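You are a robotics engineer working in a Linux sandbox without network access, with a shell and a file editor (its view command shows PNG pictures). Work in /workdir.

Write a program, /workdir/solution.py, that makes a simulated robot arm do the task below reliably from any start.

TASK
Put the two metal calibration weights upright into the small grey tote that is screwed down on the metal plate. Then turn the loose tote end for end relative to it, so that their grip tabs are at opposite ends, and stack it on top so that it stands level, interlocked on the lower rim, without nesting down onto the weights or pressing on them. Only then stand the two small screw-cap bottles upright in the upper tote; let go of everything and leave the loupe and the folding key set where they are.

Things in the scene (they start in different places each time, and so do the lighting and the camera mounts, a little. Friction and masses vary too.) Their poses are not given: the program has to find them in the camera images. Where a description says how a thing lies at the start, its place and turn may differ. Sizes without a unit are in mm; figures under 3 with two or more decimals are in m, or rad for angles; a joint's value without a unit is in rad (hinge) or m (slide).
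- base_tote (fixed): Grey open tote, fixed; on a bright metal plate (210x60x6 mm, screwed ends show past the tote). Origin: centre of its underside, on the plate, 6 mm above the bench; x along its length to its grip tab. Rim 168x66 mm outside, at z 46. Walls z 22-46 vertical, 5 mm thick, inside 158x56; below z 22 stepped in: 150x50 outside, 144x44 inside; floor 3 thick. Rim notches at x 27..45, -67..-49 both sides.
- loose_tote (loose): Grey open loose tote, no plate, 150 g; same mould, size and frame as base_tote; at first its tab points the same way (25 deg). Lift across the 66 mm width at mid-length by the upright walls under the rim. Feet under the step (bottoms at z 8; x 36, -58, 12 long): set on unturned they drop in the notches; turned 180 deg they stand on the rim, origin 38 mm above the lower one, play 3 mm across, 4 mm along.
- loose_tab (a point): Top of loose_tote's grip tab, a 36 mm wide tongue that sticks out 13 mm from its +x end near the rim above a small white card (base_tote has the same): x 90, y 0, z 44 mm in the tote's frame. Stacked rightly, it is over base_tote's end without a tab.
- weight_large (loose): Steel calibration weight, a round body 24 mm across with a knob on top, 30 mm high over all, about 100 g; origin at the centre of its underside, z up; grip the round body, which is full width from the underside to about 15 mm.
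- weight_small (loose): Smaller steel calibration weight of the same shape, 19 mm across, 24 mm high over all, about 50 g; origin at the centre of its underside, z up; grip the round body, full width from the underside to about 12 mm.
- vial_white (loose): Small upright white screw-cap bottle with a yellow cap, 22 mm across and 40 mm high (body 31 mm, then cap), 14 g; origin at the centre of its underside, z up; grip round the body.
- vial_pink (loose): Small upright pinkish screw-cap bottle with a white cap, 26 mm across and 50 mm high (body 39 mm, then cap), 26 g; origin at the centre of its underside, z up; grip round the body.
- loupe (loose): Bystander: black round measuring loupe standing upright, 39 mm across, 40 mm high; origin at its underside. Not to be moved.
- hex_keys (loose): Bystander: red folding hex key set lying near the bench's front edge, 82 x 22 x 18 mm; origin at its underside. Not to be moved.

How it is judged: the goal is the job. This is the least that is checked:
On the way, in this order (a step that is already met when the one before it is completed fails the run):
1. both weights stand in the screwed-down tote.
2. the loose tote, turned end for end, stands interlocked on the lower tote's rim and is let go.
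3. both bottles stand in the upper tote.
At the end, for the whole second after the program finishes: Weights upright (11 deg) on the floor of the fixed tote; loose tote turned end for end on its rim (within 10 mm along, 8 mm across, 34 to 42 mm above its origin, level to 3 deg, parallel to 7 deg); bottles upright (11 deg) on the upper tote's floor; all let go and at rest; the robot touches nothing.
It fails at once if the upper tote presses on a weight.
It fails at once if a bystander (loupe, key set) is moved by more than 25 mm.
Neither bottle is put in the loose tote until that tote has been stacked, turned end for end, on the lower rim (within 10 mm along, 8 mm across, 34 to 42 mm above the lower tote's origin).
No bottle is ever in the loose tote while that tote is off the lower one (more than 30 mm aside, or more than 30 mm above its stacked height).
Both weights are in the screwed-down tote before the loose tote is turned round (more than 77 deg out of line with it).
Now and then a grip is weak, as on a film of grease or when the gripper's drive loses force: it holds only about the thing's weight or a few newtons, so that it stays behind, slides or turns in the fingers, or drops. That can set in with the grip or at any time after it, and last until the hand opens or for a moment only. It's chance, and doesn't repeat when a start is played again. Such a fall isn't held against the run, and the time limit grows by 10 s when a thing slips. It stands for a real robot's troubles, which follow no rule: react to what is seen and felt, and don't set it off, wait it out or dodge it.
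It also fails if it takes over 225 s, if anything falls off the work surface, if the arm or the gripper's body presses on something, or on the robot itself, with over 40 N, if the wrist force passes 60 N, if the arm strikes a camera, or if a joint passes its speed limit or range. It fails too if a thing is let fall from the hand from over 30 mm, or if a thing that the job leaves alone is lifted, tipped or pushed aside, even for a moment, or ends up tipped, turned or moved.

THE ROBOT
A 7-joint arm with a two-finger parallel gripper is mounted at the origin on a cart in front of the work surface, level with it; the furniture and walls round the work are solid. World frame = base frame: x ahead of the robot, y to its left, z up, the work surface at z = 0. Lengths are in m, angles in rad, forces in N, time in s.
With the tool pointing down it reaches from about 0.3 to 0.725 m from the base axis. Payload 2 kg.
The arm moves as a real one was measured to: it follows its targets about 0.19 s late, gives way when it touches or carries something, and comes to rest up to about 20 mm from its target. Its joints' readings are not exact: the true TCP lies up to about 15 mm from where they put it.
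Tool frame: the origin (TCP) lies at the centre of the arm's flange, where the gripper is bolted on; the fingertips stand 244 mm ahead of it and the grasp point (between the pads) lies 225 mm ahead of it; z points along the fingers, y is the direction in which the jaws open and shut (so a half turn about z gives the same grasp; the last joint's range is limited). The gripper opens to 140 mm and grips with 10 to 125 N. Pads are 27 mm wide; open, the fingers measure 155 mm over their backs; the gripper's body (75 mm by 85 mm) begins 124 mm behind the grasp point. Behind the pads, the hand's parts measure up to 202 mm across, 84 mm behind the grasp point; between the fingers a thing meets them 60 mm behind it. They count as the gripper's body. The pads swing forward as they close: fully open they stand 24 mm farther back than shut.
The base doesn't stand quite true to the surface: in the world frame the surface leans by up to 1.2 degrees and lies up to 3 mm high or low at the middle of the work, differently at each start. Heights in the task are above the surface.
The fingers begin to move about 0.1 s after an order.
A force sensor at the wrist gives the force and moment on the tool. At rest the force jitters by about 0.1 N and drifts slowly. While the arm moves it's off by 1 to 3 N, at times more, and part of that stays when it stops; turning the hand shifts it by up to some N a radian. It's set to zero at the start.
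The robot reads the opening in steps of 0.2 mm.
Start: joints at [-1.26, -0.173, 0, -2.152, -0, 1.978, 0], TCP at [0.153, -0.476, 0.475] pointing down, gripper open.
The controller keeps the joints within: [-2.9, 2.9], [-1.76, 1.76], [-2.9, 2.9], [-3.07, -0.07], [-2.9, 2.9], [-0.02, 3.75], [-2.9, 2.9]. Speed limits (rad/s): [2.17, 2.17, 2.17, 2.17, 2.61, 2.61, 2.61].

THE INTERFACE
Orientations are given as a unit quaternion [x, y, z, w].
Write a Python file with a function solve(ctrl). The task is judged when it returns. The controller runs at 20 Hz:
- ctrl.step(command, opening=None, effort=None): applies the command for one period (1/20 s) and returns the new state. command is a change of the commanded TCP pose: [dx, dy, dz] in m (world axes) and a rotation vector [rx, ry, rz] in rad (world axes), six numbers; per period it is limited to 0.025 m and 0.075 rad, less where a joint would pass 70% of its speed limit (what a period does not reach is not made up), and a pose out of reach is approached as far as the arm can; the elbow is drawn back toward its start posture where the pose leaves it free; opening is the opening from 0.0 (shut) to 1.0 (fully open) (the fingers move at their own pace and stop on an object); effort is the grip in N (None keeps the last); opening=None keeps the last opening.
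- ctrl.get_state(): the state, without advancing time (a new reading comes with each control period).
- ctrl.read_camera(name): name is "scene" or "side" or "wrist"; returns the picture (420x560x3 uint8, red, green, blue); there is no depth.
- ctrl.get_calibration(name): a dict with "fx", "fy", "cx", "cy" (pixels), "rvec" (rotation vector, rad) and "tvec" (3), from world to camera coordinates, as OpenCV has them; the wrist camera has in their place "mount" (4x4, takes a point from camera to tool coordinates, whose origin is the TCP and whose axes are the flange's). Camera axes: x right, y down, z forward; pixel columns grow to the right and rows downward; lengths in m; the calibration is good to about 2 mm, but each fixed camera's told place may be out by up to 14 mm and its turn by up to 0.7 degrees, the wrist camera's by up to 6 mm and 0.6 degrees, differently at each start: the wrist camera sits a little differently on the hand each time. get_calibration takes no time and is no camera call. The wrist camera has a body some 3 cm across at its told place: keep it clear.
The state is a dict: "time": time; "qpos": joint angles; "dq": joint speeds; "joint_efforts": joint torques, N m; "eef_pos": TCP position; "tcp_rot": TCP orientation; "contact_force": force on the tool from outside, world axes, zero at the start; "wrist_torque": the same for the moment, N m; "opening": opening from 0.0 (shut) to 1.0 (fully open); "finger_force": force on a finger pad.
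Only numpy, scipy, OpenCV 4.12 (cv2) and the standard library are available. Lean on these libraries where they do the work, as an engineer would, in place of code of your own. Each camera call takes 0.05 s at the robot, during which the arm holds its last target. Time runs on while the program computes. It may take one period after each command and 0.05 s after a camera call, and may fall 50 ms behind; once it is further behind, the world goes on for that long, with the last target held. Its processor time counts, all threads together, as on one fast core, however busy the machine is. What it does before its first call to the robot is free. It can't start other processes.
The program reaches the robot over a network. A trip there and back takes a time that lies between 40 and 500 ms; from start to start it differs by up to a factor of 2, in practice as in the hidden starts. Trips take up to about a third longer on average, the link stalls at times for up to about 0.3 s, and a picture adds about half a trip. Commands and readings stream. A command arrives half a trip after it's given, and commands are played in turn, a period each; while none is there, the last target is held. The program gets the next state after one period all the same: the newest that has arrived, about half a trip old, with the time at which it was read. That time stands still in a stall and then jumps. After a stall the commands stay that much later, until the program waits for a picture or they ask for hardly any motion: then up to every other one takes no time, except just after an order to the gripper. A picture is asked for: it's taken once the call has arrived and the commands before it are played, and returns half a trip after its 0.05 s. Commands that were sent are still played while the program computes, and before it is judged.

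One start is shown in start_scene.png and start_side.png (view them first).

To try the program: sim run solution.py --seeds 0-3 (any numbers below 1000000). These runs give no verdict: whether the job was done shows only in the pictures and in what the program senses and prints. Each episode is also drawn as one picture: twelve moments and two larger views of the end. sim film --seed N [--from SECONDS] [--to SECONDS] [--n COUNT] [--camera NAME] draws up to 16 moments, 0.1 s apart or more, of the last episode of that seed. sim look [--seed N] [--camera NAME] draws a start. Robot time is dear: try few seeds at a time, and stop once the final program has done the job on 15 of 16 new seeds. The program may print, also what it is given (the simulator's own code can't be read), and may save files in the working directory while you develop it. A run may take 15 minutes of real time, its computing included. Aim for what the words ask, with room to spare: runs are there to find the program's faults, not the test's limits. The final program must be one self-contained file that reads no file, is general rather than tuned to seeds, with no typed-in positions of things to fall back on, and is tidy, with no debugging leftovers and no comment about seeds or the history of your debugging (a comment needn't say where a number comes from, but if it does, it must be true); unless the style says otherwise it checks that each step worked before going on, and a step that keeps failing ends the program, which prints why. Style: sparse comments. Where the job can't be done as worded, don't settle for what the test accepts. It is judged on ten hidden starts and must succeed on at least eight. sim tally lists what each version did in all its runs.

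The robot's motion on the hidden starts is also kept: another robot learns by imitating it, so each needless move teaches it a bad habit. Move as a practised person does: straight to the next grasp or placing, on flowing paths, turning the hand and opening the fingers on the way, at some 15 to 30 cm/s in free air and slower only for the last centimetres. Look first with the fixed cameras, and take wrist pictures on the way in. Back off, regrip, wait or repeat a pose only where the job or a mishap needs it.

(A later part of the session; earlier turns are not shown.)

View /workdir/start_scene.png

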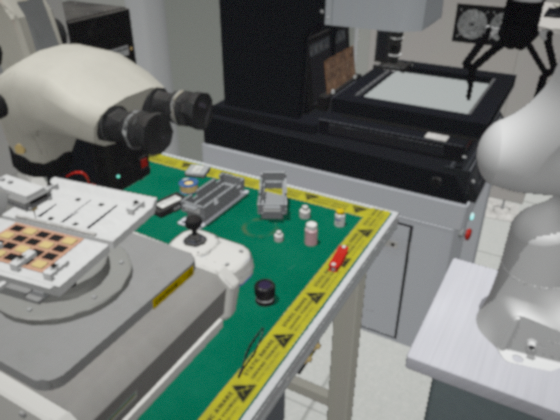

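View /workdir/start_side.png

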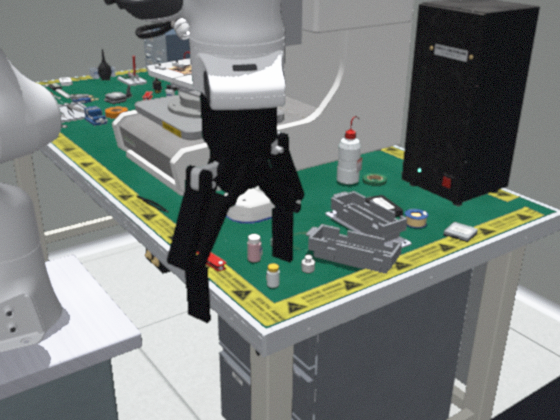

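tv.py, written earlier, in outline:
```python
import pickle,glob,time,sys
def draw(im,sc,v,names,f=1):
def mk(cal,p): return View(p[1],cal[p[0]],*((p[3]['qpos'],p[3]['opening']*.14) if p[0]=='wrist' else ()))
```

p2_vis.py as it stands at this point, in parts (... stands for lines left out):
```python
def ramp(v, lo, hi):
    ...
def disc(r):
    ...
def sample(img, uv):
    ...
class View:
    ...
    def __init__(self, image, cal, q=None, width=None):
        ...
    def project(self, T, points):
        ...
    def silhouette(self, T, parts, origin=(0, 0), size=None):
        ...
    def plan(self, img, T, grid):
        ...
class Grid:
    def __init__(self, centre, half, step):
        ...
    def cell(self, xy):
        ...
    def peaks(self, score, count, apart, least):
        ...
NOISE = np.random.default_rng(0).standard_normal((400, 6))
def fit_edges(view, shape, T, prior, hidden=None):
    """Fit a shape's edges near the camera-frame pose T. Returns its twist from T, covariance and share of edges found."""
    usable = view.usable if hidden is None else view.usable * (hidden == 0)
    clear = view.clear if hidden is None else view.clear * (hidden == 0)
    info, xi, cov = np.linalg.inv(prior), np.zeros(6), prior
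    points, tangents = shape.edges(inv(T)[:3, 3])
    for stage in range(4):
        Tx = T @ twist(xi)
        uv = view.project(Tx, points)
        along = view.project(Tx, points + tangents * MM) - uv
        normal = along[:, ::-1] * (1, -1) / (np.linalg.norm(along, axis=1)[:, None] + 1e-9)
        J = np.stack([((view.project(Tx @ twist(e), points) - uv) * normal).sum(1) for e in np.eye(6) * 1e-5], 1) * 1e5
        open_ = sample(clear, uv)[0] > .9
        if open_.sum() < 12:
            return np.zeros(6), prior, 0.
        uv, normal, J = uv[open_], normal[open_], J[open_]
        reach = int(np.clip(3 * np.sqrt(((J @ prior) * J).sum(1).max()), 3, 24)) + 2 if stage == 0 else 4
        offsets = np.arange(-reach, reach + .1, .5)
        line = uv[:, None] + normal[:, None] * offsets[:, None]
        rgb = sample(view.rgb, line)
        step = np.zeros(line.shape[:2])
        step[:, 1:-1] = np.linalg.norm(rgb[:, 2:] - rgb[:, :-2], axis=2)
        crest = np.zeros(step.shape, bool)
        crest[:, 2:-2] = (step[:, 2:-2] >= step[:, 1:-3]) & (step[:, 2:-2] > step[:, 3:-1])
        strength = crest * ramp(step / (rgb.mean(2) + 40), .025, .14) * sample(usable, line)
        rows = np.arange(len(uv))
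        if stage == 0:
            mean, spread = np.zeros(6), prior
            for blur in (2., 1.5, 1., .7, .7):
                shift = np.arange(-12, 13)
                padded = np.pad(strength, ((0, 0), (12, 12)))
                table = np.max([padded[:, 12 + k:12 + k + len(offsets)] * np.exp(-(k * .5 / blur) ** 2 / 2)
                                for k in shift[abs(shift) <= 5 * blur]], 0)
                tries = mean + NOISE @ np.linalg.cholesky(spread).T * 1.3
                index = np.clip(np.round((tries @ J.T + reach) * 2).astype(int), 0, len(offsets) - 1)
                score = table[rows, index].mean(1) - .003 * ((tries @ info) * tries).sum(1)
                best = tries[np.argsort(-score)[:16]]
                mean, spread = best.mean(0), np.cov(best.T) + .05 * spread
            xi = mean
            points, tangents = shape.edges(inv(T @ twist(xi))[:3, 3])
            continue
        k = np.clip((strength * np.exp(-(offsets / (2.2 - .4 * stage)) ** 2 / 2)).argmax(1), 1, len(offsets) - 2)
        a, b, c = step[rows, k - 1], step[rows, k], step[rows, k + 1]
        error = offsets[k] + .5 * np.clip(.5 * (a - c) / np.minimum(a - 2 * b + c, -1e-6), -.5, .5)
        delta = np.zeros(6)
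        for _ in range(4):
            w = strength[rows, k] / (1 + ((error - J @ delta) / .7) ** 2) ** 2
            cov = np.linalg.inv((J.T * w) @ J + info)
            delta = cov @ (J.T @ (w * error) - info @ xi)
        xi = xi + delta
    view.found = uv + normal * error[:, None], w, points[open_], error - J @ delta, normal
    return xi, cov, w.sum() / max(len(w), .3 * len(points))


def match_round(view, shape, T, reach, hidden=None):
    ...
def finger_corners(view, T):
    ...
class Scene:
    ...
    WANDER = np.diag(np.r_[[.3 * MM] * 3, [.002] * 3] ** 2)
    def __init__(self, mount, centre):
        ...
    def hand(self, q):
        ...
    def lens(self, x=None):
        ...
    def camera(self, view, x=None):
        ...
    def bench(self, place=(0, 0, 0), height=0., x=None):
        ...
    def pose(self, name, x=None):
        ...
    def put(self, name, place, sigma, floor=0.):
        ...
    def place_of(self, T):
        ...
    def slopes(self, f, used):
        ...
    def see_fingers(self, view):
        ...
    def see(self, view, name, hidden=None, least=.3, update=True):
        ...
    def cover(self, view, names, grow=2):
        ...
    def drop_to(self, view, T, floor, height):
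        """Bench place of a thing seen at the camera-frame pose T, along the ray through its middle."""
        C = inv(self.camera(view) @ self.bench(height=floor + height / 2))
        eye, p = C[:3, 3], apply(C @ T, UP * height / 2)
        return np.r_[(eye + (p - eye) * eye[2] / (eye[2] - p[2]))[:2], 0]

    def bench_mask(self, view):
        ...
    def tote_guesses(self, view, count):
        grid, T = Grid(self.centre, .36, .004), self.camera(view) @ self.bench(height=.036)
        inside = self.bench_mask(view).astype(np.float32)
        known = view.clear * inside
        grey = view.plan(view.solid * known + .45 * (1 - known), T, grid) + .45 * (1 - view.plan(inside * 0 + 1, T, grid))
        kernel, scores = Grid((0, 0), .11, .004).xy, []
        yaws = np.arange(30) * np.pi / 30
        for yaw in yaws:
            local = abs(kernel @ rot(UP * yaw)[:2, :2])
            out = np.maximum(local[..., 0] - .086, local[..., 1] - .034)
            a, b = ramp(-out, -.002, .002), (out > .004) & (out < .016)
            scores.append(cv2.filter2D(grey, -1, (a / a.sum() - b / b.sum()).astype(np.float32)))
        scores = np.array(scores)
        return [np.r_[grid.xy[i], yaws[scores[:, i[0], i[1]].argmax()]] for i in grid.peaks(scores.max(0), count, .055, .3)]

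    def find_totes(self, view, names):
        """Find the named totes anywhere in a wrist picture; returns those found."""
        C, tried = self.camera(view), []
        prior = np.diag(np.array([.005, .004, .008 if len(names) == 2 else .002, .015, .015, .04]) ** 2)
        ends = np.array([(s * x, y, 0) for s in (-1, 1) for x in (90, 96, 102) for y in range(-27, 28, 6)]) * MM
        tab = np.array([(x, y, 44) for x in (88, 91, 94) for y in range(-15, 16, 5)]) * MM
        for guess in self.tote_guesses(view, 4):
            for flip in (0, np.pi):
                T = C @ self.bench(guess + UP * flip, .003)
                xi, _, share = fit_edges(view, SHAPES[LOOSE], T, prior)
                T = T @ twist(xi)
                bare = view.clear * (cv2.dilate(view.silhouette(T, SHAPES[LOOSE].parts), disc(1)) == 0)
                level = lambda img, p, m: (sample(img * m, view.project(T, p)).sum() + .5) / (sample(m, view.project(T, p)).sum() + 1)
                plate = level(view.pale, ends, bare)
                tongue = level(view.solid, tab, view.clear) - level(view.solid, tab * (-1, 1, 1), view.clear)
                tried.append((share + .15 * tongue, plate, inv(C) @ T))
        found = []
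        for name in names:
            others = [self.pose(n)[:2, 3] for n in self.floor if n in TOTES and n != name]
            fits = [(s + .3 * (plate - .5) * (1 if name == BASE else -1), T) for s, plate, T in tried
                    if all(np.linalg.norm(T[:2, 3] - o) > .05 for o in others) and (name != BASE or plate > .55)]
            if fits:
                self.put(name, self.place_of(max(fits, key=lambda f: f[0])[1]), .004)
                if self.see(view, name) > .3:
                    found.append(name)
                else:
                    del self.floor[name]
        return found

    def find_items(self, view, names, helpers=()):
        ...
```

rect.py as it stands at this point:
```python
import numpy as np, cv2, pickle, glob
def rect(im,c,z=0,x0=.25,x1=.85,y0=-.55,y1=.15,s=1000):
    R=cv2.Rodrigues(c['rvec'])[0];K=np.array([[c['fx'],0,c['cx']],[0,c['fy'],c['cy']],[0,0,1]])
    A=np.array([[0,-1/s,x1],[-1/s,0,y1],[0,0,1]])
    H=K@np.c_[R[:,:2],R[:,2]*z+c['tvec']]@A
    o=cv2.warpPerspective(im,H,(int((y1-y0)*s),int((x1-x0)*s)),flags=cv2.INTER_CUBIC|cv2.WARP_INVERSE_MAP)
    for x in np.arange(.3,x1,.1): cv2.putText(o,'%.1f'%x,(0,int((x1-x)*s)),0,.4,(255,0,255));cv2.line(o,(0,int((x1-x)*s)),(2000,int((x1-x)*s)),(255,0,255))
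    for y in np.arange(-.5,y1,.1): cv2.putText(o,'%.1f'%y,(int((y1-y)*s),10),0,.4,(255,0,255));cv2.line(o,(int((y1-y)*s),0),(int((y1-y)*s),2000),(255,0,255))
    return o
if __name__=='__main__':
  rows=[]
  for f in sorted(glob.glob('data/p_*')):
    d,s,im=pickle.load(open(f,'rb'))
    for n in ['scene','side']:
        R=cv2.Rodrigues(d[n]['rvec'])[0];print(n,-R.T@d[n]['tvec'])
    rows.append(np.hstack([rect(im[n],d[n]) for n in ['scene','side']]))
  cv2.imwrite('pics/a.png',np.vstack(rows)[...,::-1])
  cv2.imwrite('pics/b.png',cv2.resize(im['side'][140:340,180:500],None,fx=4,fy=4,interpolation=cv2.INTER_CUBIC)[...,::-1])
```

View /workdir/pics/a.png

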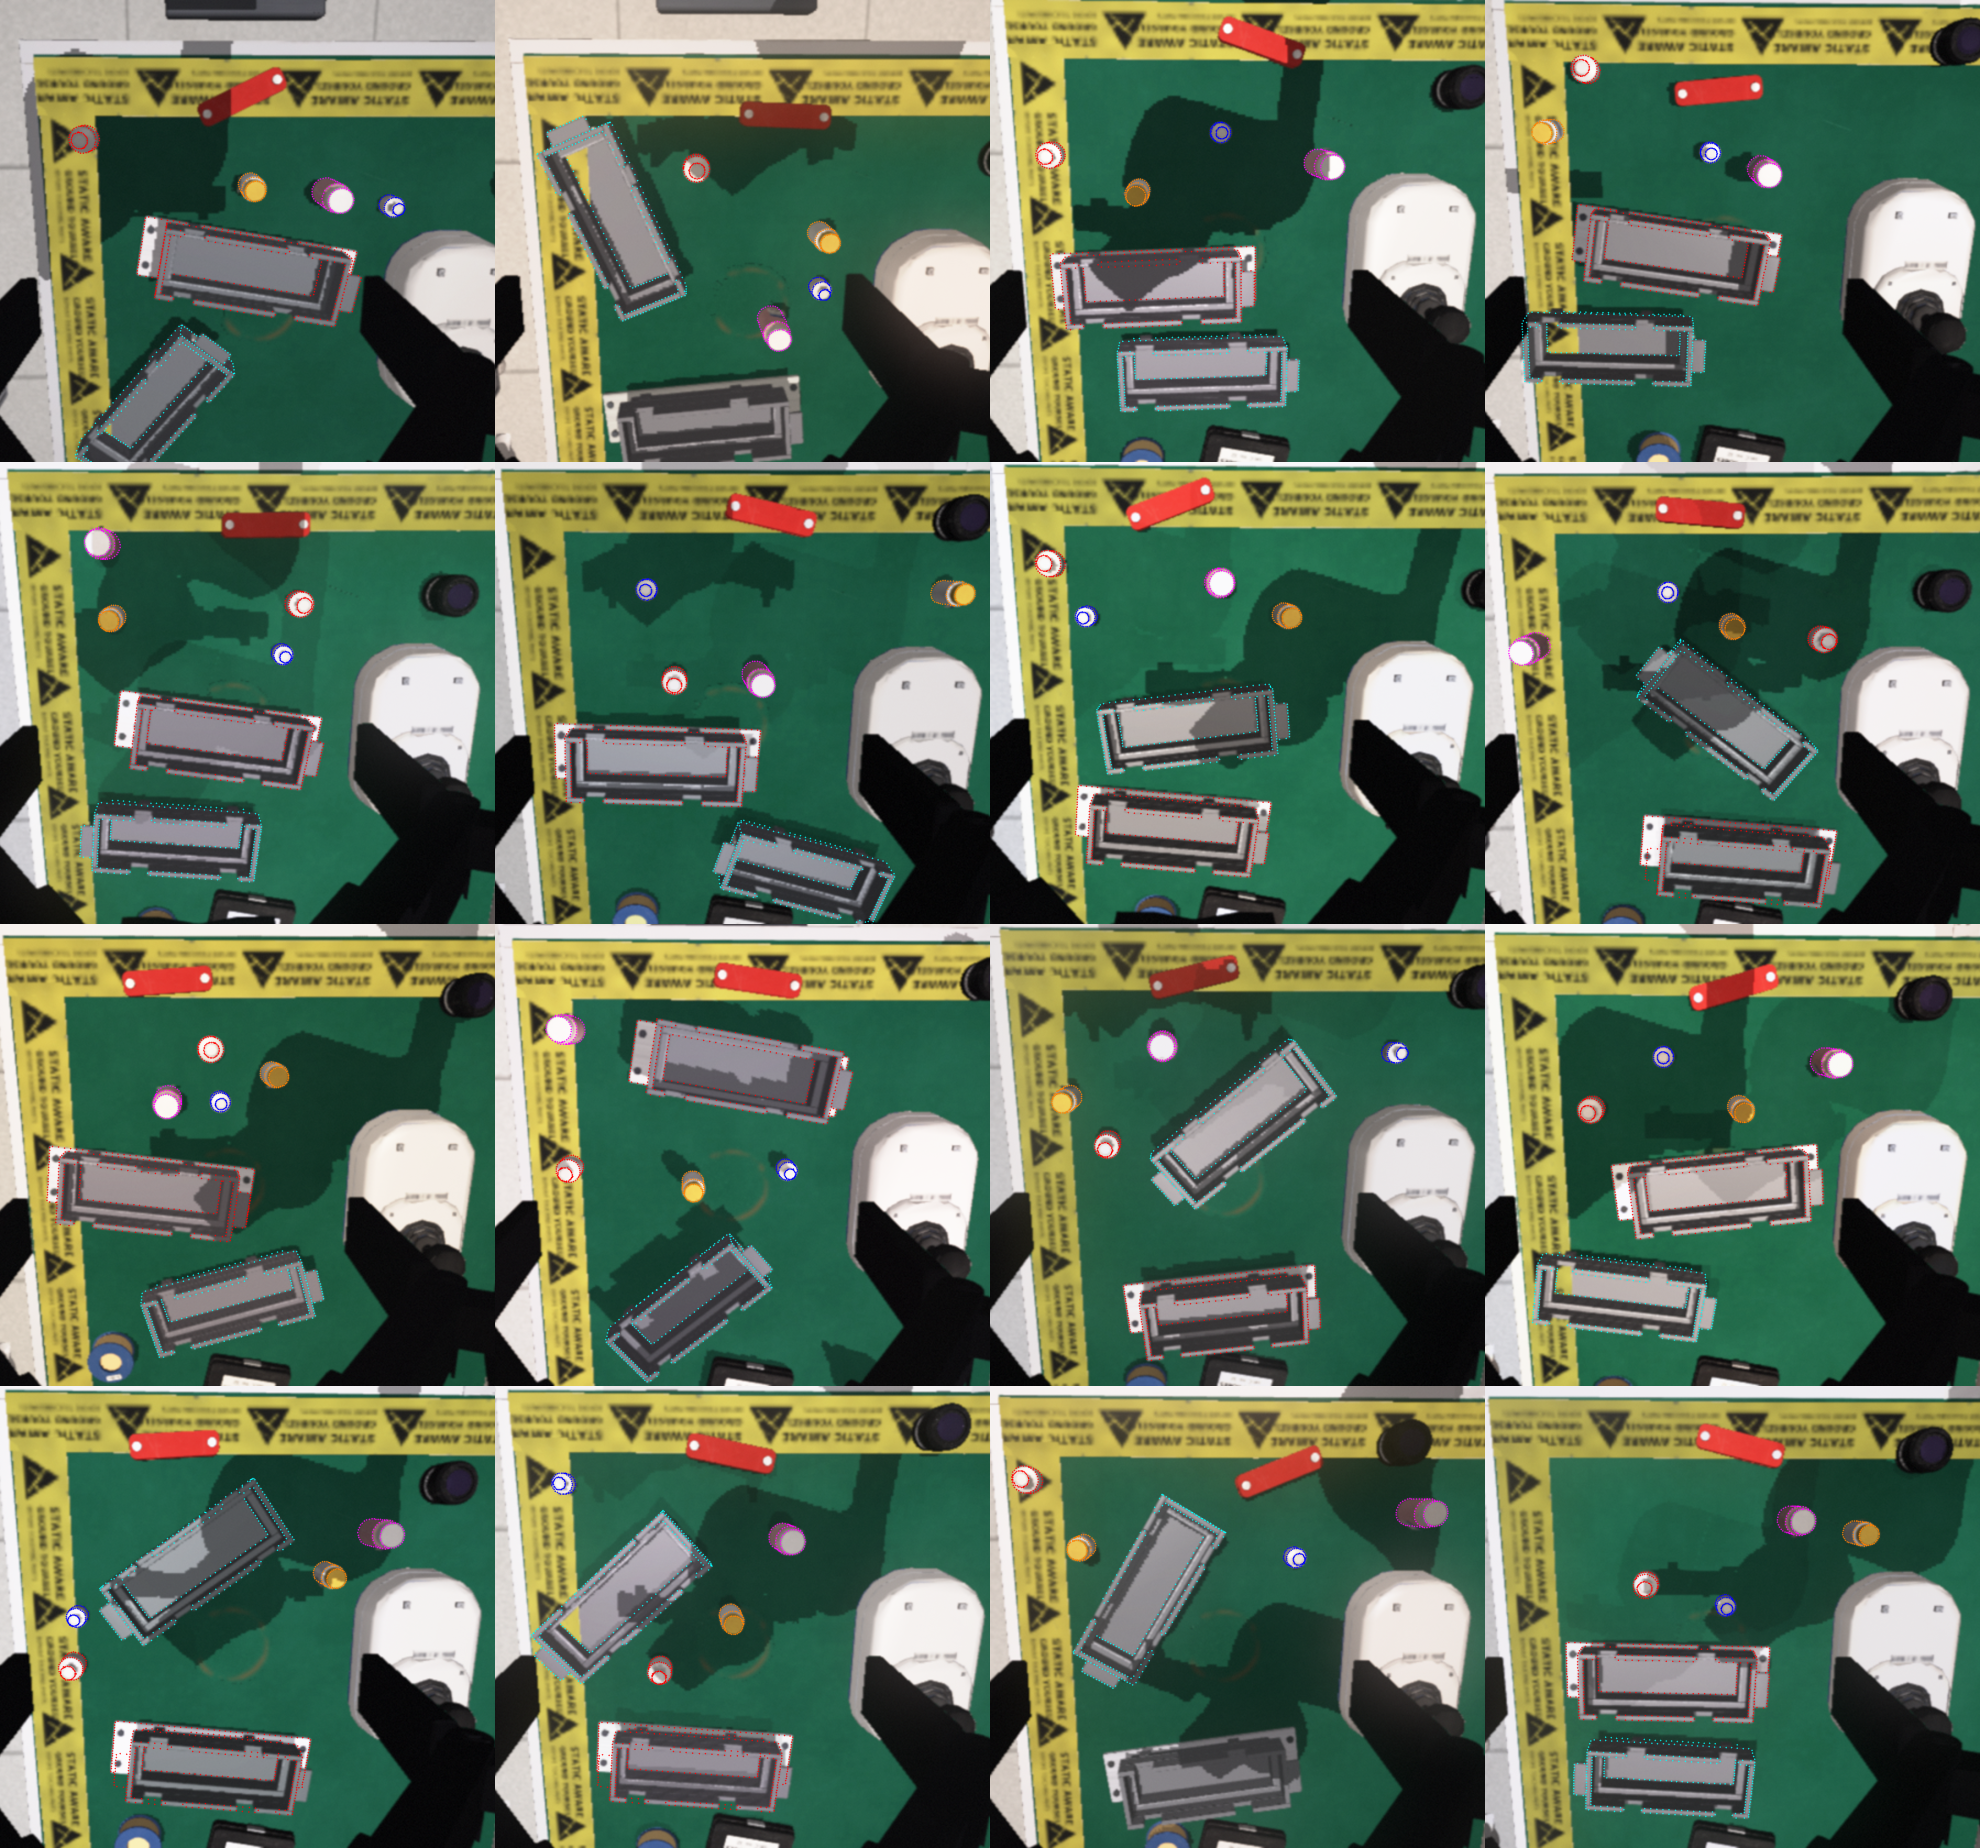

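```bash
cd /workdir; python3 - <<'E'
s=open('p2_vis.py').read()
s=s.replace("""            mean, spread = np.zeros(6), prior
""","""            outline = view.silhouette(Tx, shape.parts).clip(0, 1).astype(np.float32)
            outward = np.round(sample(outline, uv - 2 * normal) - sample(outline, uv + 2 * normal))[0]
            solid = np.cumsum((sample(np.maximum(view.solid, view.orange), line) - .5) * sample(clear, line), 1)
            region = outward[:, None] * solid / 12
            mean, spread = np.zeros(6), prior
""").replace("""<= 5 * blur]], 0)
""","""<= 5 * blur]], 0) + region
""")
s=s.replace("""        for guess in self.tote_guesses(view, 4):
            for flip in (0, np.pi):
                T = C @ self.bench(guess + UP * flip, .003)
                xi, _, share = fit_edges(view, SHAPES[LOOSE], T, prior)
                T = T @ twist(xi)
""","""        for guess in self.tote_guesses(view, 3):
            for flip in (0, np.pi):
                T = C @ self.bench(guess + UP * flip, .003)
                xi, _, share = fit_edges(view, SHAPES[LOOSE], T, prior)
                T = T @ twist(xi)
""")
s=s.replace("self.bench(height=.036)","self.bench(height=.027)")
s=s.replace("self.place_of(max(fits, key=lambda f: f[0])[1]), .004)","self.drop_to(view, max(fits, key=lambda f: f[0])[1], .006 * (name == BASE), .06), .003)")
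s=s.replace("plate, inv(C) @ T))","plate, T))").replace("np.linalg.norm(T[:2, 3] - o)","np.linalg.norm((inv(C) @ T)[:2, 3] - o)")
s=s.replace("(eye[2] - p[2]))[:2], 0]","(eye[2] - p[2]))[:2] + self.centre * 0, heading(C @ T)]".replace(" + self.centre * 0",""))
s=s.replace("level(view.pale, ends, bare)","level(view.solid * ~view.dark, ends, bare)")
open('p2_vis.py','w').write(s)
E
cat > tv2.py <<'E'
from tv import *
import collections
R=collections.defaultdict(list);O=[]
for f in sorted(glob.glob('data/e_*')):
    cal,pics,sc,v,names=start(f)
    for ps in range(2):
      for p in pics[3:]:
        if p[0]!='wrist':continue
        v=mk(cal,p);o=[]
        fc=[(px-v.project(inv(sc.lens()),c)) for c,px in finger_corners(v,inv(sc.lens()))]
        sc.see_fingers(v)
        for n in names:
            T0=sc.camera(v)@sc.pose(n);sh=sc.see(v,n);T=sc.camera(v)@sc.pose(n)
            if sh>.3:
                o.append('%s %.2f %s'%(n[:7],sh,(T-T0)[:3,3]*1000))
                if ps:
                    uv,w,P,e,nr=v.found
                    for pi,wi,ei,ni in zip(P,w,e,nr):
                        if n in TOTES:
                            k=tuple(np.round(abs(pi)*1000,1));key=('x',k[0],k[2]) if k[0] in(84,79,75,72,97,105) else ('y',k[1],k[2]) if k[1] in (33,28,25,22,18,30) else None
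                            if key is None: continue
                            d=np.zeros(3);a='xy'.index(key[0]);d[a]=np.sign(pi[a])
                        else: key=(n,round(np.hypot(*pi[:2])*1000,1),round(pi[2]*1000) if pi[2] in SHAPES[n].cylinders else -1);d=np.r_[pi[:2],0]/np.hypot(*pi[:2])
                        R[key].append([ei,wi,(v.project(T,pi+d*MM)-v.project(T,pi))@ni,(v.project(T,pi+UP*MM)-v.project(T,pi))@ni])
        if ps==0: print('  w%3.0f'%(v.width*1000),np.ravel(fc),*o)
        if ps: O.append(draw(p[1],sc,v,names,2))
    print('x',sc.x[:16]*1000,'\nsd',np.sqrt(np.diag(sc.P))[:16]*1000)
for k in sorted(R,key=str):
    a=np.array(R[k]);w=a[:,1];A=a[:,2:];print(*k,len(a),'w %.2f'%w.mean(),np.linalg.solve((A.T*w)@A+np.eye(2),A.T@(w*a[:,0])))
cv2.imwrite('pics/b.png',np.vstack([np.hstack([O[i] for i in r]) for r in [(2,9),(20,36)]])[...,::-1])
E
export OMP_NUM_THREADS=1 OPENBLAS_NUM_THREADS=1; python3 tv.py | grep data| cut -c1-150;  python3 tv2.py
```

View /workdir/pics/b.png

```text
data/e_1799219471096.pkl 2 4 t [0.03 0.16 0.22] mount [-1.4  -3.54  2.64  1.01  2.43  3.8 ] [np.float64(0.46), np.float64(0.52), np.float64(0.39), np.
data/e_1799219472910.pkl 2 4 t [0.03 0.16 0.23] mount [ 2.84 -2.67  3.39  1.2   4.82  1.25] [np.float64(0.46), np.float64(0.6), np.float64(0.47), np.f
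data/e_1799219659633.pkl 2 4 t [0.02 0.16 0.23] mount [0.   0.07 4.5  3.79 2.37 1.68] [np.float64(0.59), np.float64(0.58), np.float64(0.46), np.float6
data/e_1799219661572.pkl 2 4 t [0.02 0.17 0.24] mount [-0.73 -3.56 -0.03  3.15 -1.17 -5.62] [np.float64(0.56), np.float64(0.57), np.float64(0.43), np.
data/s_1799219822311.pkl 2 4 t [0.02 0.17 0.23] mount [-0.42  0.92 -2.12 -5.33  3.58  7.52] [np.float64(0.56), np.float64(0.58), np.float64(0.43), np.
data/s_1799219822318.pkl 2 4 t [0.02 0.17 0.24] mount [-1.48 -1.89  6.07 -0.57  0.85  4.19] [np.float64(0.65), np.float64(0.59), np.float64(0.43), np.
data/s_1799219822441.pkl 2 4 t [0.02 0.17 0.23] mount [-0.99  3.92  0.59 -2.66 -1.21 -3.84] [np.float64(0.63), np.float64(0.65), np.float64(0.43), np.
data/s_1799219822515.pkl 2 4 t [0.02 0.17 0.22] mount [ 1.9  -0.82  3.58  1.46 -0.44  5.43] [np.float64(0.58), np.float64(0.58), np.float64(0.55), np.
data/s_1799219828073.pkl 2 4 t [0.02 0.16 0.22] mount [ 2.91 -2.83 -2.37  0.48  4.37  3.7 ] [np.float64(0.61), np.float64(0.58), np.float64(0.56), np.
data/s_1799219828769.pkl 2 4 t [0.02 0.16 0.24] mount [-1.97 -3.55 -1.53  3.62 -0.46 -1.45] [np.float64(0.59), np.float64(0.67), np.float64(0.56), np.
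data/s_1799219829070.pkl 2 4 t [0.02 0.17 0.23] mount [-0.64 -0.25  3.31 -2.05  2.16  0.56] [np.float64(0.59), np.float64(0.6), np.float64(0.51), np.f
data/s_1799219829669.pkl 2 4 t [0.02 0.16 0.23] mount [ 1.37 -1.97  3.09  0.87  2.25 -6.1 ] [np.float64(0.63), np.float64(0.6), np.float64(0.43), np.f
data/s_1799219833717.pkl 2 4 t [0.02 0.16 0.24] mount [ 0.78  0.78  5.78  1.5   1.68 -1.02] [np.float64(0.35), np.float64(0.34), np.float64(0.55), np.
data/s_1799219835027.pkl 2 4 t [0.02 0.16 0.24] mount [-0.47  1.54  4.66 -2.92  0.21  0.5 ] [np.float64(0.48), np.float64(0.59), np.float64(0.6), np.f
data/s_1799219836114.pkl 1 4 t [0.02 0.16 0.22] mount [ 0.06 -3.27  1.04 -1.12 -2.19  0.63] [np.float64(0.41), np.float64(0.47), np.float64(0.43), np.
data/s_1799219836918.pkl 2 4 t [0.02 0.16 0.22] mount [ 4.08 -0.77  2.06  2.25  3.35 -0.69] [np.float64(0.71), np.float64(0.59), np.float64(0.4), np.f
data/e_1799219471096.pkl 2 4 t [0.03 0.16 0.22] mount [-1.4  -3.54  2.64  1.01  2.43  3.8 ] [np.float64(0.46), np.float64(0.52), np.float64(0.39), np.float64(0.56), np.float64(0.58), np.float64(0.72)]
  w 98 [-0.02  0.23  0.08  0.18] base to 0.44 [ 1.87 -0.39 -0.4 ] loose t 0.32 [ 0.08 -0.33 -0.1 ] large w 0.43 [ 0.29 -0.2   0.05] small w 0.55 [ 0.36  0.09 -0.  ] white b 0.58 [ 0.42 -0.14 -0.12] pink bo 0.68 [ 0.32 -0.06 -0.05]
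  w 70 [ 0.12  0.02 -0.12  0.37] base to 0.39 [1.45 0.   0.21] loose t 0.45 [ 0.4  -0.34  0.05] small w 0.70 [-0.1  -0.23 -0.08]
  w 42 [ 0.16  0.15 -0.16  0.34] base to 0.36 [ 0.63 -0.08  0.25] loose t 0.60 [ 0.06 -0.2   0.07] large w 0.42 [-0.12 -0.17 -0.05] white b 0.58 [-0.14 -0.07 -0.06] pink bo 0.65 [-0.   -0.04 -0.09]
  w 21 [ 0.16  0.29 -0.18  0.28] base to 0.38 [-0.13 -0.18  0.05] loose t 0.40 [-0.03 -0.05 -0.05] large w 0.38 [0.13 0.21 0.01] white b 0.42 [ 0.1   0.11 -0.01] pink bo 0.59 [ 0.09  0.02 -0.01]
  w  0 [-15.1    0.39  16.79   0.07] base to 0.35 [-0.44  0.04  0.05] large w 0.37 [-0.13  0.02  0.02] white b 0.55 [-0.08  0.02  0.02] pink bo 0.66 [-0.12  0.    0.01]
  w  0 [-15.08   0.36  16.8    0.05] base to 0.36 [-0.07 -0.06 -0.04] large w 0.36 [-0.03  0.04  0.02] white b 0.56 [-0.02  0.01  0.01] pink bo 0.63 [-0.05 -0.01  0.01]
x [  9.82   2.6   -1.34  -6.14  11.9    1.38 -11.32  -2.82  -3.12   3.03   3.41   8.54   3.08   3.6    7.99   2.85] 
sd [3.38 2.6  2.4  1.87 1.33 1.82 2.53 0.22 0.22 0.26 0.86 0.79 1.44 1.21 2.37 1.51]
data/e_1799219472910.pkl 2 4 t [0.03 0.16 0.22] mount [ 2.84 -2.67  3.39  1.2   4.82  1.25] [np.float64(0.46), np.float64(0.6), np.float64(0.47), np.float64(0.57), np.float64(0.67), np.float64(0.67)]
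  w 98 [-1.57 -0.52 -0.39  0.22] loose t 0.51 [ 2.11  0.31 -0.56] large w 0.42 [ 0.33 -0.03  0.04] small w 0.42 [ 0.05  0.02 -0.01] white b 0.62 [0.32 0.02 0.05] pink bo 0.65 [ 0.13 -0.15 -0.06]
  w 70 [-0.21  0.03 -0.13  0.16] base to 0.45 [-0.63 -0.68  0.66] loose t 0.63 [ 0.33 -0.11  0.09] small w 0.61 [ 0.03 -0.34 -0.05] white b 0.65 [-0.01 -0.14 -0.15] pink bo 0.60 [ 0.14 -0.11  0.02]
  w 42 [-0.4   0.05] base to 0.44 [ 0.85  0.99 -1.32] loose t 0.44 [ 0.1  -0.28 -0.03] large w 0.50 [-0.16  0.05 -0.01] small w 0.38 [-0.06  0.15 -0.01] white b 0.61 [-0.01  0.09 -0.02] pink bo 0.57 [-0.03  0.07 -0.03]
  w 21 [ 0.12 -0.57 -0.12  0.03] base to 0.52 [0.15 0.06 0.21] loose t 0.59 [ 0.19  0.17 -0.22] large w 0.53 [ 0.15  0.13 -0.01] small w 0.46 [ 0.07  0.01 -0.  ] pink bo 0.63 [ 0.02 -0.05 -0.01]
  w  0 [-17.35   0.15  14.98   0.05] loose t 0.41 [-0.39  0.19  0.03] large w 0.58 [-0.04  0.17  0.04] small w 0.52 [-0.05  0.14  0.03] white b 0.57 [-0.14  0.05  0.02]
  w  0 [-17.05   0.16  14.9    0.08] loose t 0.38 [-0.05  0.08  0.04] large w 0.55 [0.02 0.1  0.03] small w 0.51 [0.02 0.08 0.01] white b 0.58 [-0.03  0.03  0.  ]
x [ -4.4    4.89  -4.45  -3.49   8.57  -0.77  -9.37   3.93  -2.04   1.97   4.01   2.74   3.6    1.83 -10.86  -6.35] 
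sd [3.2  2.65 2.21 1.99 1.33 1.8  2.55 0.22 0.22 0.29 0.85 0.76 1.66 1.24 2.32 1.46]
data/e_1799219659633.pkl 2 4 t [0.03 0.16 0.22] mount [0.   0.07 4.5  3.79 2.37 1.68] [np.float64(0.59), np.float64(0.58), np.float64(0.46), np.float64(0.5), np.float64(0.54), np.float64(0.56)]
  w 42 [ 0.23 -0.24 -0.11  0.13] base to 0.47 [1.22 2.2  0.28] loose t 0.52 [0.29 0.36 0.19] small w 0.44 [0.22 0.2  0.03] white b 0.67 [ 0.15  0.14 -0.02] pink bo 0.51 [-0.06  0.21  0.11]
  w 42 [ 0.29 -0.22 -0.06  0.34] base to 0.42 [0.02 0.66 0.27] loose t 0.41 [0.2  0.21 0.1 ] small w 0.63 [ 0.1   0.08 -0.04] white b 0.73 [ 0.13  0.06 -0.06] pink bo 0.43 [-0.12 -0.04  0.04]
  w 63 [ 0.   -0.52  0.06  0.16] small w 0.44 [-1.05  0.41  0.02] white b 0.55 [-0.41 -0.07 -0.  ] pink bo 0.65 [-0.45  0.05  0.05]
  w 63 [ 0.03  0.06 -0.22  0.29] large w 0.48 [0.33 0.21 0.05] white b 0.58 [ 0.05 -0.02  0.04] pink bo 0.31 [-0.2   0.05  0.05]
  w 84 [-0.09  0.03 -0.03 -0.17] base to 0.35 [-0.18 -0.08  0.32] loose t 0.47 [-0.04 -0.1  -0.04] small w 0.44 [ 0.05 -0.01 -0.  ] white b 0.53 [ 0.03 -0.   -0.04]
  w 84 [-0.02  0.11  0.11 -0.08] base to 0.36 [-0.04 -0.04  0.21] loose t 0.41 [-0.03 -0.07  0.  ] small w 0.45 [ 0.06 -0.05 -0.01] white b 0.52 [ 0.02 -0.02 -0.04]
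  w 28 [-0.03 -0.04  0.05  0.08] base to 0.50 [-0.04 -0.02 -0.05] loose t 0.42 [ 0.   -0.07 -0.05] small w 0.45 [ 0.07  0.   -0.03] white b 0.46 [ 0.05 -0.01 -0.04] pink bo 0.47 [0.05 0.1  0.02]
  w 28 [0.08 0.   0.16 0.02] base to 0.41 [-0.05  0.05 -0.02] loose t 0.45 [-0.01  0.03 -0.08] small w 0.45 [ 0.07  0.03 -0.01] white b 0.43 [ 0.02  0.01 -0.02] pink bo 0.35 [0.01 0.03 0.01]
  w 98 [0.37 0.36 0.12 0.17] base to 0.54 [ 0.16 -0.38  0.2 ] large w 0.35 [0.15 0.26 0.08] small w 0.48 [-0.02  0.06  0.01] white b 0.57 [0.01 0.07 0.02] pink bo 0.59 [ 0.03  0.22 -0.04]
  w 98 [-2.11 -0.43  0.17  0.1 ] large w 0.34 [-0.    0.27  0.11] small w 0.41 [-0.04  0.1   0.01] white b 0.40 [-0.04  0.07  0.02]
  w 49 [-0.08  0.05  0.07 -0.07] base to 0.48 [0.04 0.45 0.08] loose t 0.38 [-0.03  0.24 -0.13] small w 0.46 [0.01 0.12 0.02] white b 0.44 [0.01 0.09 0.02] pink bo 0.45 [0.05 0.11 0.02]
  w 49 [ 0.02 -0.02 -0.13 -0.04] base to 0.34 [ 0.06  0.09 -0.01] small w 0.44 [0.02 0.05 0.01] white b 0.49 [ 0.03  0.04 -0.  ] pink bo 0.43 [0.03 0.   0.01]
  w 20 [ 0.49  0.03  0.12 -0.07] base to 0.40 [0.08 0.13 0.08] large w 0.52 [0.1  0.04 0.04] small w 0.47 [0.01 0.06 0.01] white b 0.52 [0.03 0.02 0.02]
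  w 20 [-0.09  0.02  0.06  0.05] large w 0.39 [0.07 0.08 0.05] small w 0.46 [0.04 0.06 0.01] white b 0.47 [0.04 0.05 0.02] pink bo 0.70 [0.09 0.04 0.01]
  w 20 [-0.01  0.05  0.04 -0.04] large w 0.47 [0.07 0.03 0.03] small w 0.43 [0.03 0.05 0.01] white b 0.46 [0.04 0.03 0.02]
x [-15.4    2.35   3.35  -8.99  14.72  -0.74 -17.69  -0.66  -0.11   4.39   3.24   4.88   1.19  -2.28  25.25   4.81] 
sd [2.54 2.12 1.31 1.35 0.87 1.57 1.73 0.18 0.19 0.22 0.8  0.73 1.02 1.   2.08 1.1 ]
data/e_1799219661572.pkl 2 4 t [0.03 0.15 0.22] mount [-0.73 -3.56 -0.03  3.15 -1.17 -5.62] [np.float64(0.56), np.float64(0.57), np.float64(0.43), np.float64(0.5), np.float64(0.49), np.float64(0.71)]
  w 42 [ 0.3  -0.19  0.22 -0.29] base to 0.48 [ 1.95 -1.33 -0.23] loose t 0.63 [ 0.3  -0.15 -0.16] large w 0.46 [-0.16 -0.09 -0.08] small w 0.54 [-0.21  0.01  0.01] white b 0.42 [0.24 0.11 0.06] pink bo 0.77 [0.04 0.11 0.04]
  w 42 [ 0.25  0.13 -0.07 -0.06] base to 0.46 [ 0.52 -0.52 -0.05] loose t 0.50 [ 0.26 -0.15  0.01] small w 0.58 [ 0.02 -0.11 -0.02]
  w 63 [ 0.23 -0.74 -0.25 -0.23] base to 0.42 [0.01 0.18 0.15] loose t 0.57 [-0.12  0.29 -0.03] white b 0.49 [0.07 0.1  0.03]
  w 63 [ 0.22 -0.02 -0.27 -0.04] base to 0.45 [-0.02 -0.12  0.03] loose t 0.49 [ 0.01 -0.09  0.05] white b 0.42 [ 0.08 -0.04  0.  ]
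  w 84 [ 0.14 -0.29 -0.06 -0.18] base to 0.46 [ 0.09 -0.   -0.03] loose t 0.59 [ 0.05 -0.02 -0.04] white b 0.42 [ 0.15 -0.05 -0.  ]
  w 84 [ 0.06 -0.28 -0.02  0.04] base to 0.43 [0.11 0.01 0.01] loose t 0.51 [ 0.08 -0.02 -0.03] white b 0.45 [ 0.01 -0.03 -0.01]
  w 28 [ 0.21  0.15 -0.07  0.24] base to 0.55 [0.06 0.13 0.01] loose t 0.49 [-0.02  0.07 -0.02] small w 0.45 [0.14 0.11 0.02] white b 0.52 [ 0.   -0.06 -0.02] pink bo 0.77 [0.13 0.13 0.03]
  w 28 [ 0.31 -0.08 -0.11  0.44] base to 0.49 [ 0.05 -0.01 -0.02] loose t 0.44 [ 0.03  0.06 -0.01] small w 0.46 [ 0.07  0.06 -0.  ] white b 0.51 [-0.02 -0.04 -0.04] pink bo 0.71 [ 0.09  0.06 -0.01]
  w 98 [-0.19 -0.28  0.09 -1.23] base to 0.49 [ 0.38 -0.09 -0.04] loose t 0.52 [ 0.18  0.02 -0.06] large w 0.53 [ 0.24 -0.1   0.  ] small w 0.45 [0.08 0.03 0.01] white b 0.44 [ 0.05 -0.05  0.01] pink bo 0.48 [ 0.13 -0.02 -0.01]
  w 98 [-0.2  -0.16  0.23  0.18] base to 0.53 [ 0.13 -0.02 -0.07] loose t 0.37 [ 0.1  -0.01 -0.01] large w 0.72 [ 0.04 -0.04 -0.01] small w 0.44 [0.01 0.01 0.  ] white b 0.40 [ 0.01 -0.01 -0.01] pink bo 0.52 [ 0.05 -0.03 -0.  ]
  w 49 [ 0.11  0.14 -0.18  0.98] base to 0.51 [-0.29  0.2  -0.1 ] loose t 0.38 [-0.14  0.11 -0.08] large w 0.42 [-0.07  0.07  0.02] small w 0.45 [-0.03  0.08  0.01] white b 0.53 [-0.04  0.01 -0.01] pink bo 0.75 [-0.09  0.08  0.03]
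  w 49 [ 0.   -0.02  0.06  0.34] base to 0.40 [ 0.03 -0.08 -0.08] large w 0.48 [0.07 0.05 0.02] small w 0.51 [0.05 0.05 0.01] white b 0.52 [-0.01  0.01  0.01] pink bo 0.72 [0.02 0.02 0.01]
  w 20 [ 0.34  0.77 -0.02  0.52] base to 0.44 [ 0.11 -0.02 -0.02] loose t 0.41 [ 0.11 -0.   -0.  ] large w 0.58 [0.09 0.02 0.02] small w 0.43 [0.07 0.02 0.  ] white b 0.55 [0.05 0.01 0.  ] pink bo 0.70 [ 0.08  0.   -0.  ]
  w 20 [ 0.2   0.11 -0.05  0.29] base to 0.35 [ 0.03 -0.03 -0.01] large w 0.56 [ 0.01 -0.01  0.01] small w 0.41 [ 0.04  0.01 -0.  ] white b 0.48 [ 0.02 -0.01  0.01] pink bo 0.72 [ 0.04 -0.   -0.  ]
  w 20 [ 0.21  0.09 -0.02  0.33] base to 0.44 [ 0.03 -0.04 -0.03] large w 0.53 [ 0.01 -0.01  0.01] small w 0.43 [ 0.03  0.01 -0.  ] white b 0.44 [0.   0.   0.01] pink bo 0.69 [0.04 0.   0.  ]
x [-13.44   6.79   2.28  -5.6   12.7   -0.19 -14.35  -0.86  -3.28   0.28   3.8   -1.14  -5.85  -2.03   4.34   9.54] 
sd [2.85 1.96 1.77 1.2  0.91 1.27 1.77 0.2  0.22 0.21 0.9  0.79 1.   1.   1.97 0.96]
large weight 12.0 -1 45 w 0.67 [-0.08 -0.  ]
large weight 12.0 0 364 w 0.63 [-0.09  0.08]
large weight 12.0 12 43 w 0.77 [-0.05  0.  ]
large weight 12.0 17 640 w 0.70 [-0.02 -0.1 ]
large weight 12.0 7 45 w 0.61 [-0.11  0.  ]
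large weight 7.0 -1 83 w 0.12 [-0.03  0.  ]
large weight 7.0 30 650 w 0.15 [ 0.07 -0.21]
pink bottle 11.0 -1 86 w 0.33 [-0.04 -0.  ]
pink bottle 11.0 50 741 w 0.67 [ 0.02 -0.13]
pink bottle 13.0 -1 312 w 0.67 [-0.01  0.02]
pink bottle 13.0 0 371 w 0.47 [-0.07  0.65]
pink bottle 13.0 37 547 w 0.63 [0.08 0.17]
small weight 5.5 -1 59 w 0.14 [-0.05 -0.  ]
small weight 5.5 24 950 w 0.14 [-0.03 -0.28]
small weight 9.5 -1 185 w 0.78 [ 0.02 -0.  ]
small weight 9.5 0 493 w 0.59 [-0.07  0.23]
small weight 9.5 14 905 w 0.72 [ 0.06 -0.12]
white bottle 11.0 -1 425 w 0.60 [0.02 0.  ]
white bottle 11.0 0 579 w 0.43 [-0.01  0.91]
white bottle 11.0 29 866 w 0.59 [0.13 0.38]
white bottle 9.0 -1 132 w 0.40 [ 0.17 -0.  ]
white bottle 9.0 40 1115 w 0.48 [ 0.11 -0.26]
x 105.0 0.0 611 w 0.71 [ 0.06 -0.44]
x 72.0 0.0 52 w 0.29 [-0.   -0.22]
x 72.0 3.0 834 w 0.50 [-0.04  0.39]
x 75.0 0.0 11 w 0.14 [-0.14  0.16]
x 75.0 22.0 72 w 0.49 [-0.  -0.5]
x 79.0 46.0 1408 w 0.46 [ 0.22 -0.16]
x 84.0 0.0 37 w 0.54 [-0.   -0.32]
x 84.0 22.0 241 w 0.60 [-0.01 -1.01]
x 84.0 25.0 89 w 0.36 [-0.21 -0.  ]
x 84.0 31.0 83 w 0.40 [-0.22 -0.  ]
x 84.0 37.0 81 w 0.38 [-0.21 -0.  ]
x 84.0 43.0 86 w 0.36 [-0.19 -0.  ]
x 84.0 46.0 1686 w 0.38 [-0.12 -0.01]
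x 97.0 44.0 483 w 0.46 [-0.02 -0.42]
y 18.0 44.0 156 w 0.35 [-0.11 -0.02]
y 22.0 3.0 1344 w 0.50 [-0.12  0.63]
y 25.0 0.0 246 w 0.33 [0.21 0.87]
y 28.0 46.0 1629 w 0.38 [ 0.14 -0.02]
y 30.0 0.0 574 w 0.32 [ 0.11 -0.64]
y 33.0 22.0 948 w 0.41 [-0.03 -0.66]
y 33.0 46.0 1712 w 0.63 [-0.11 -0.1 ]
```

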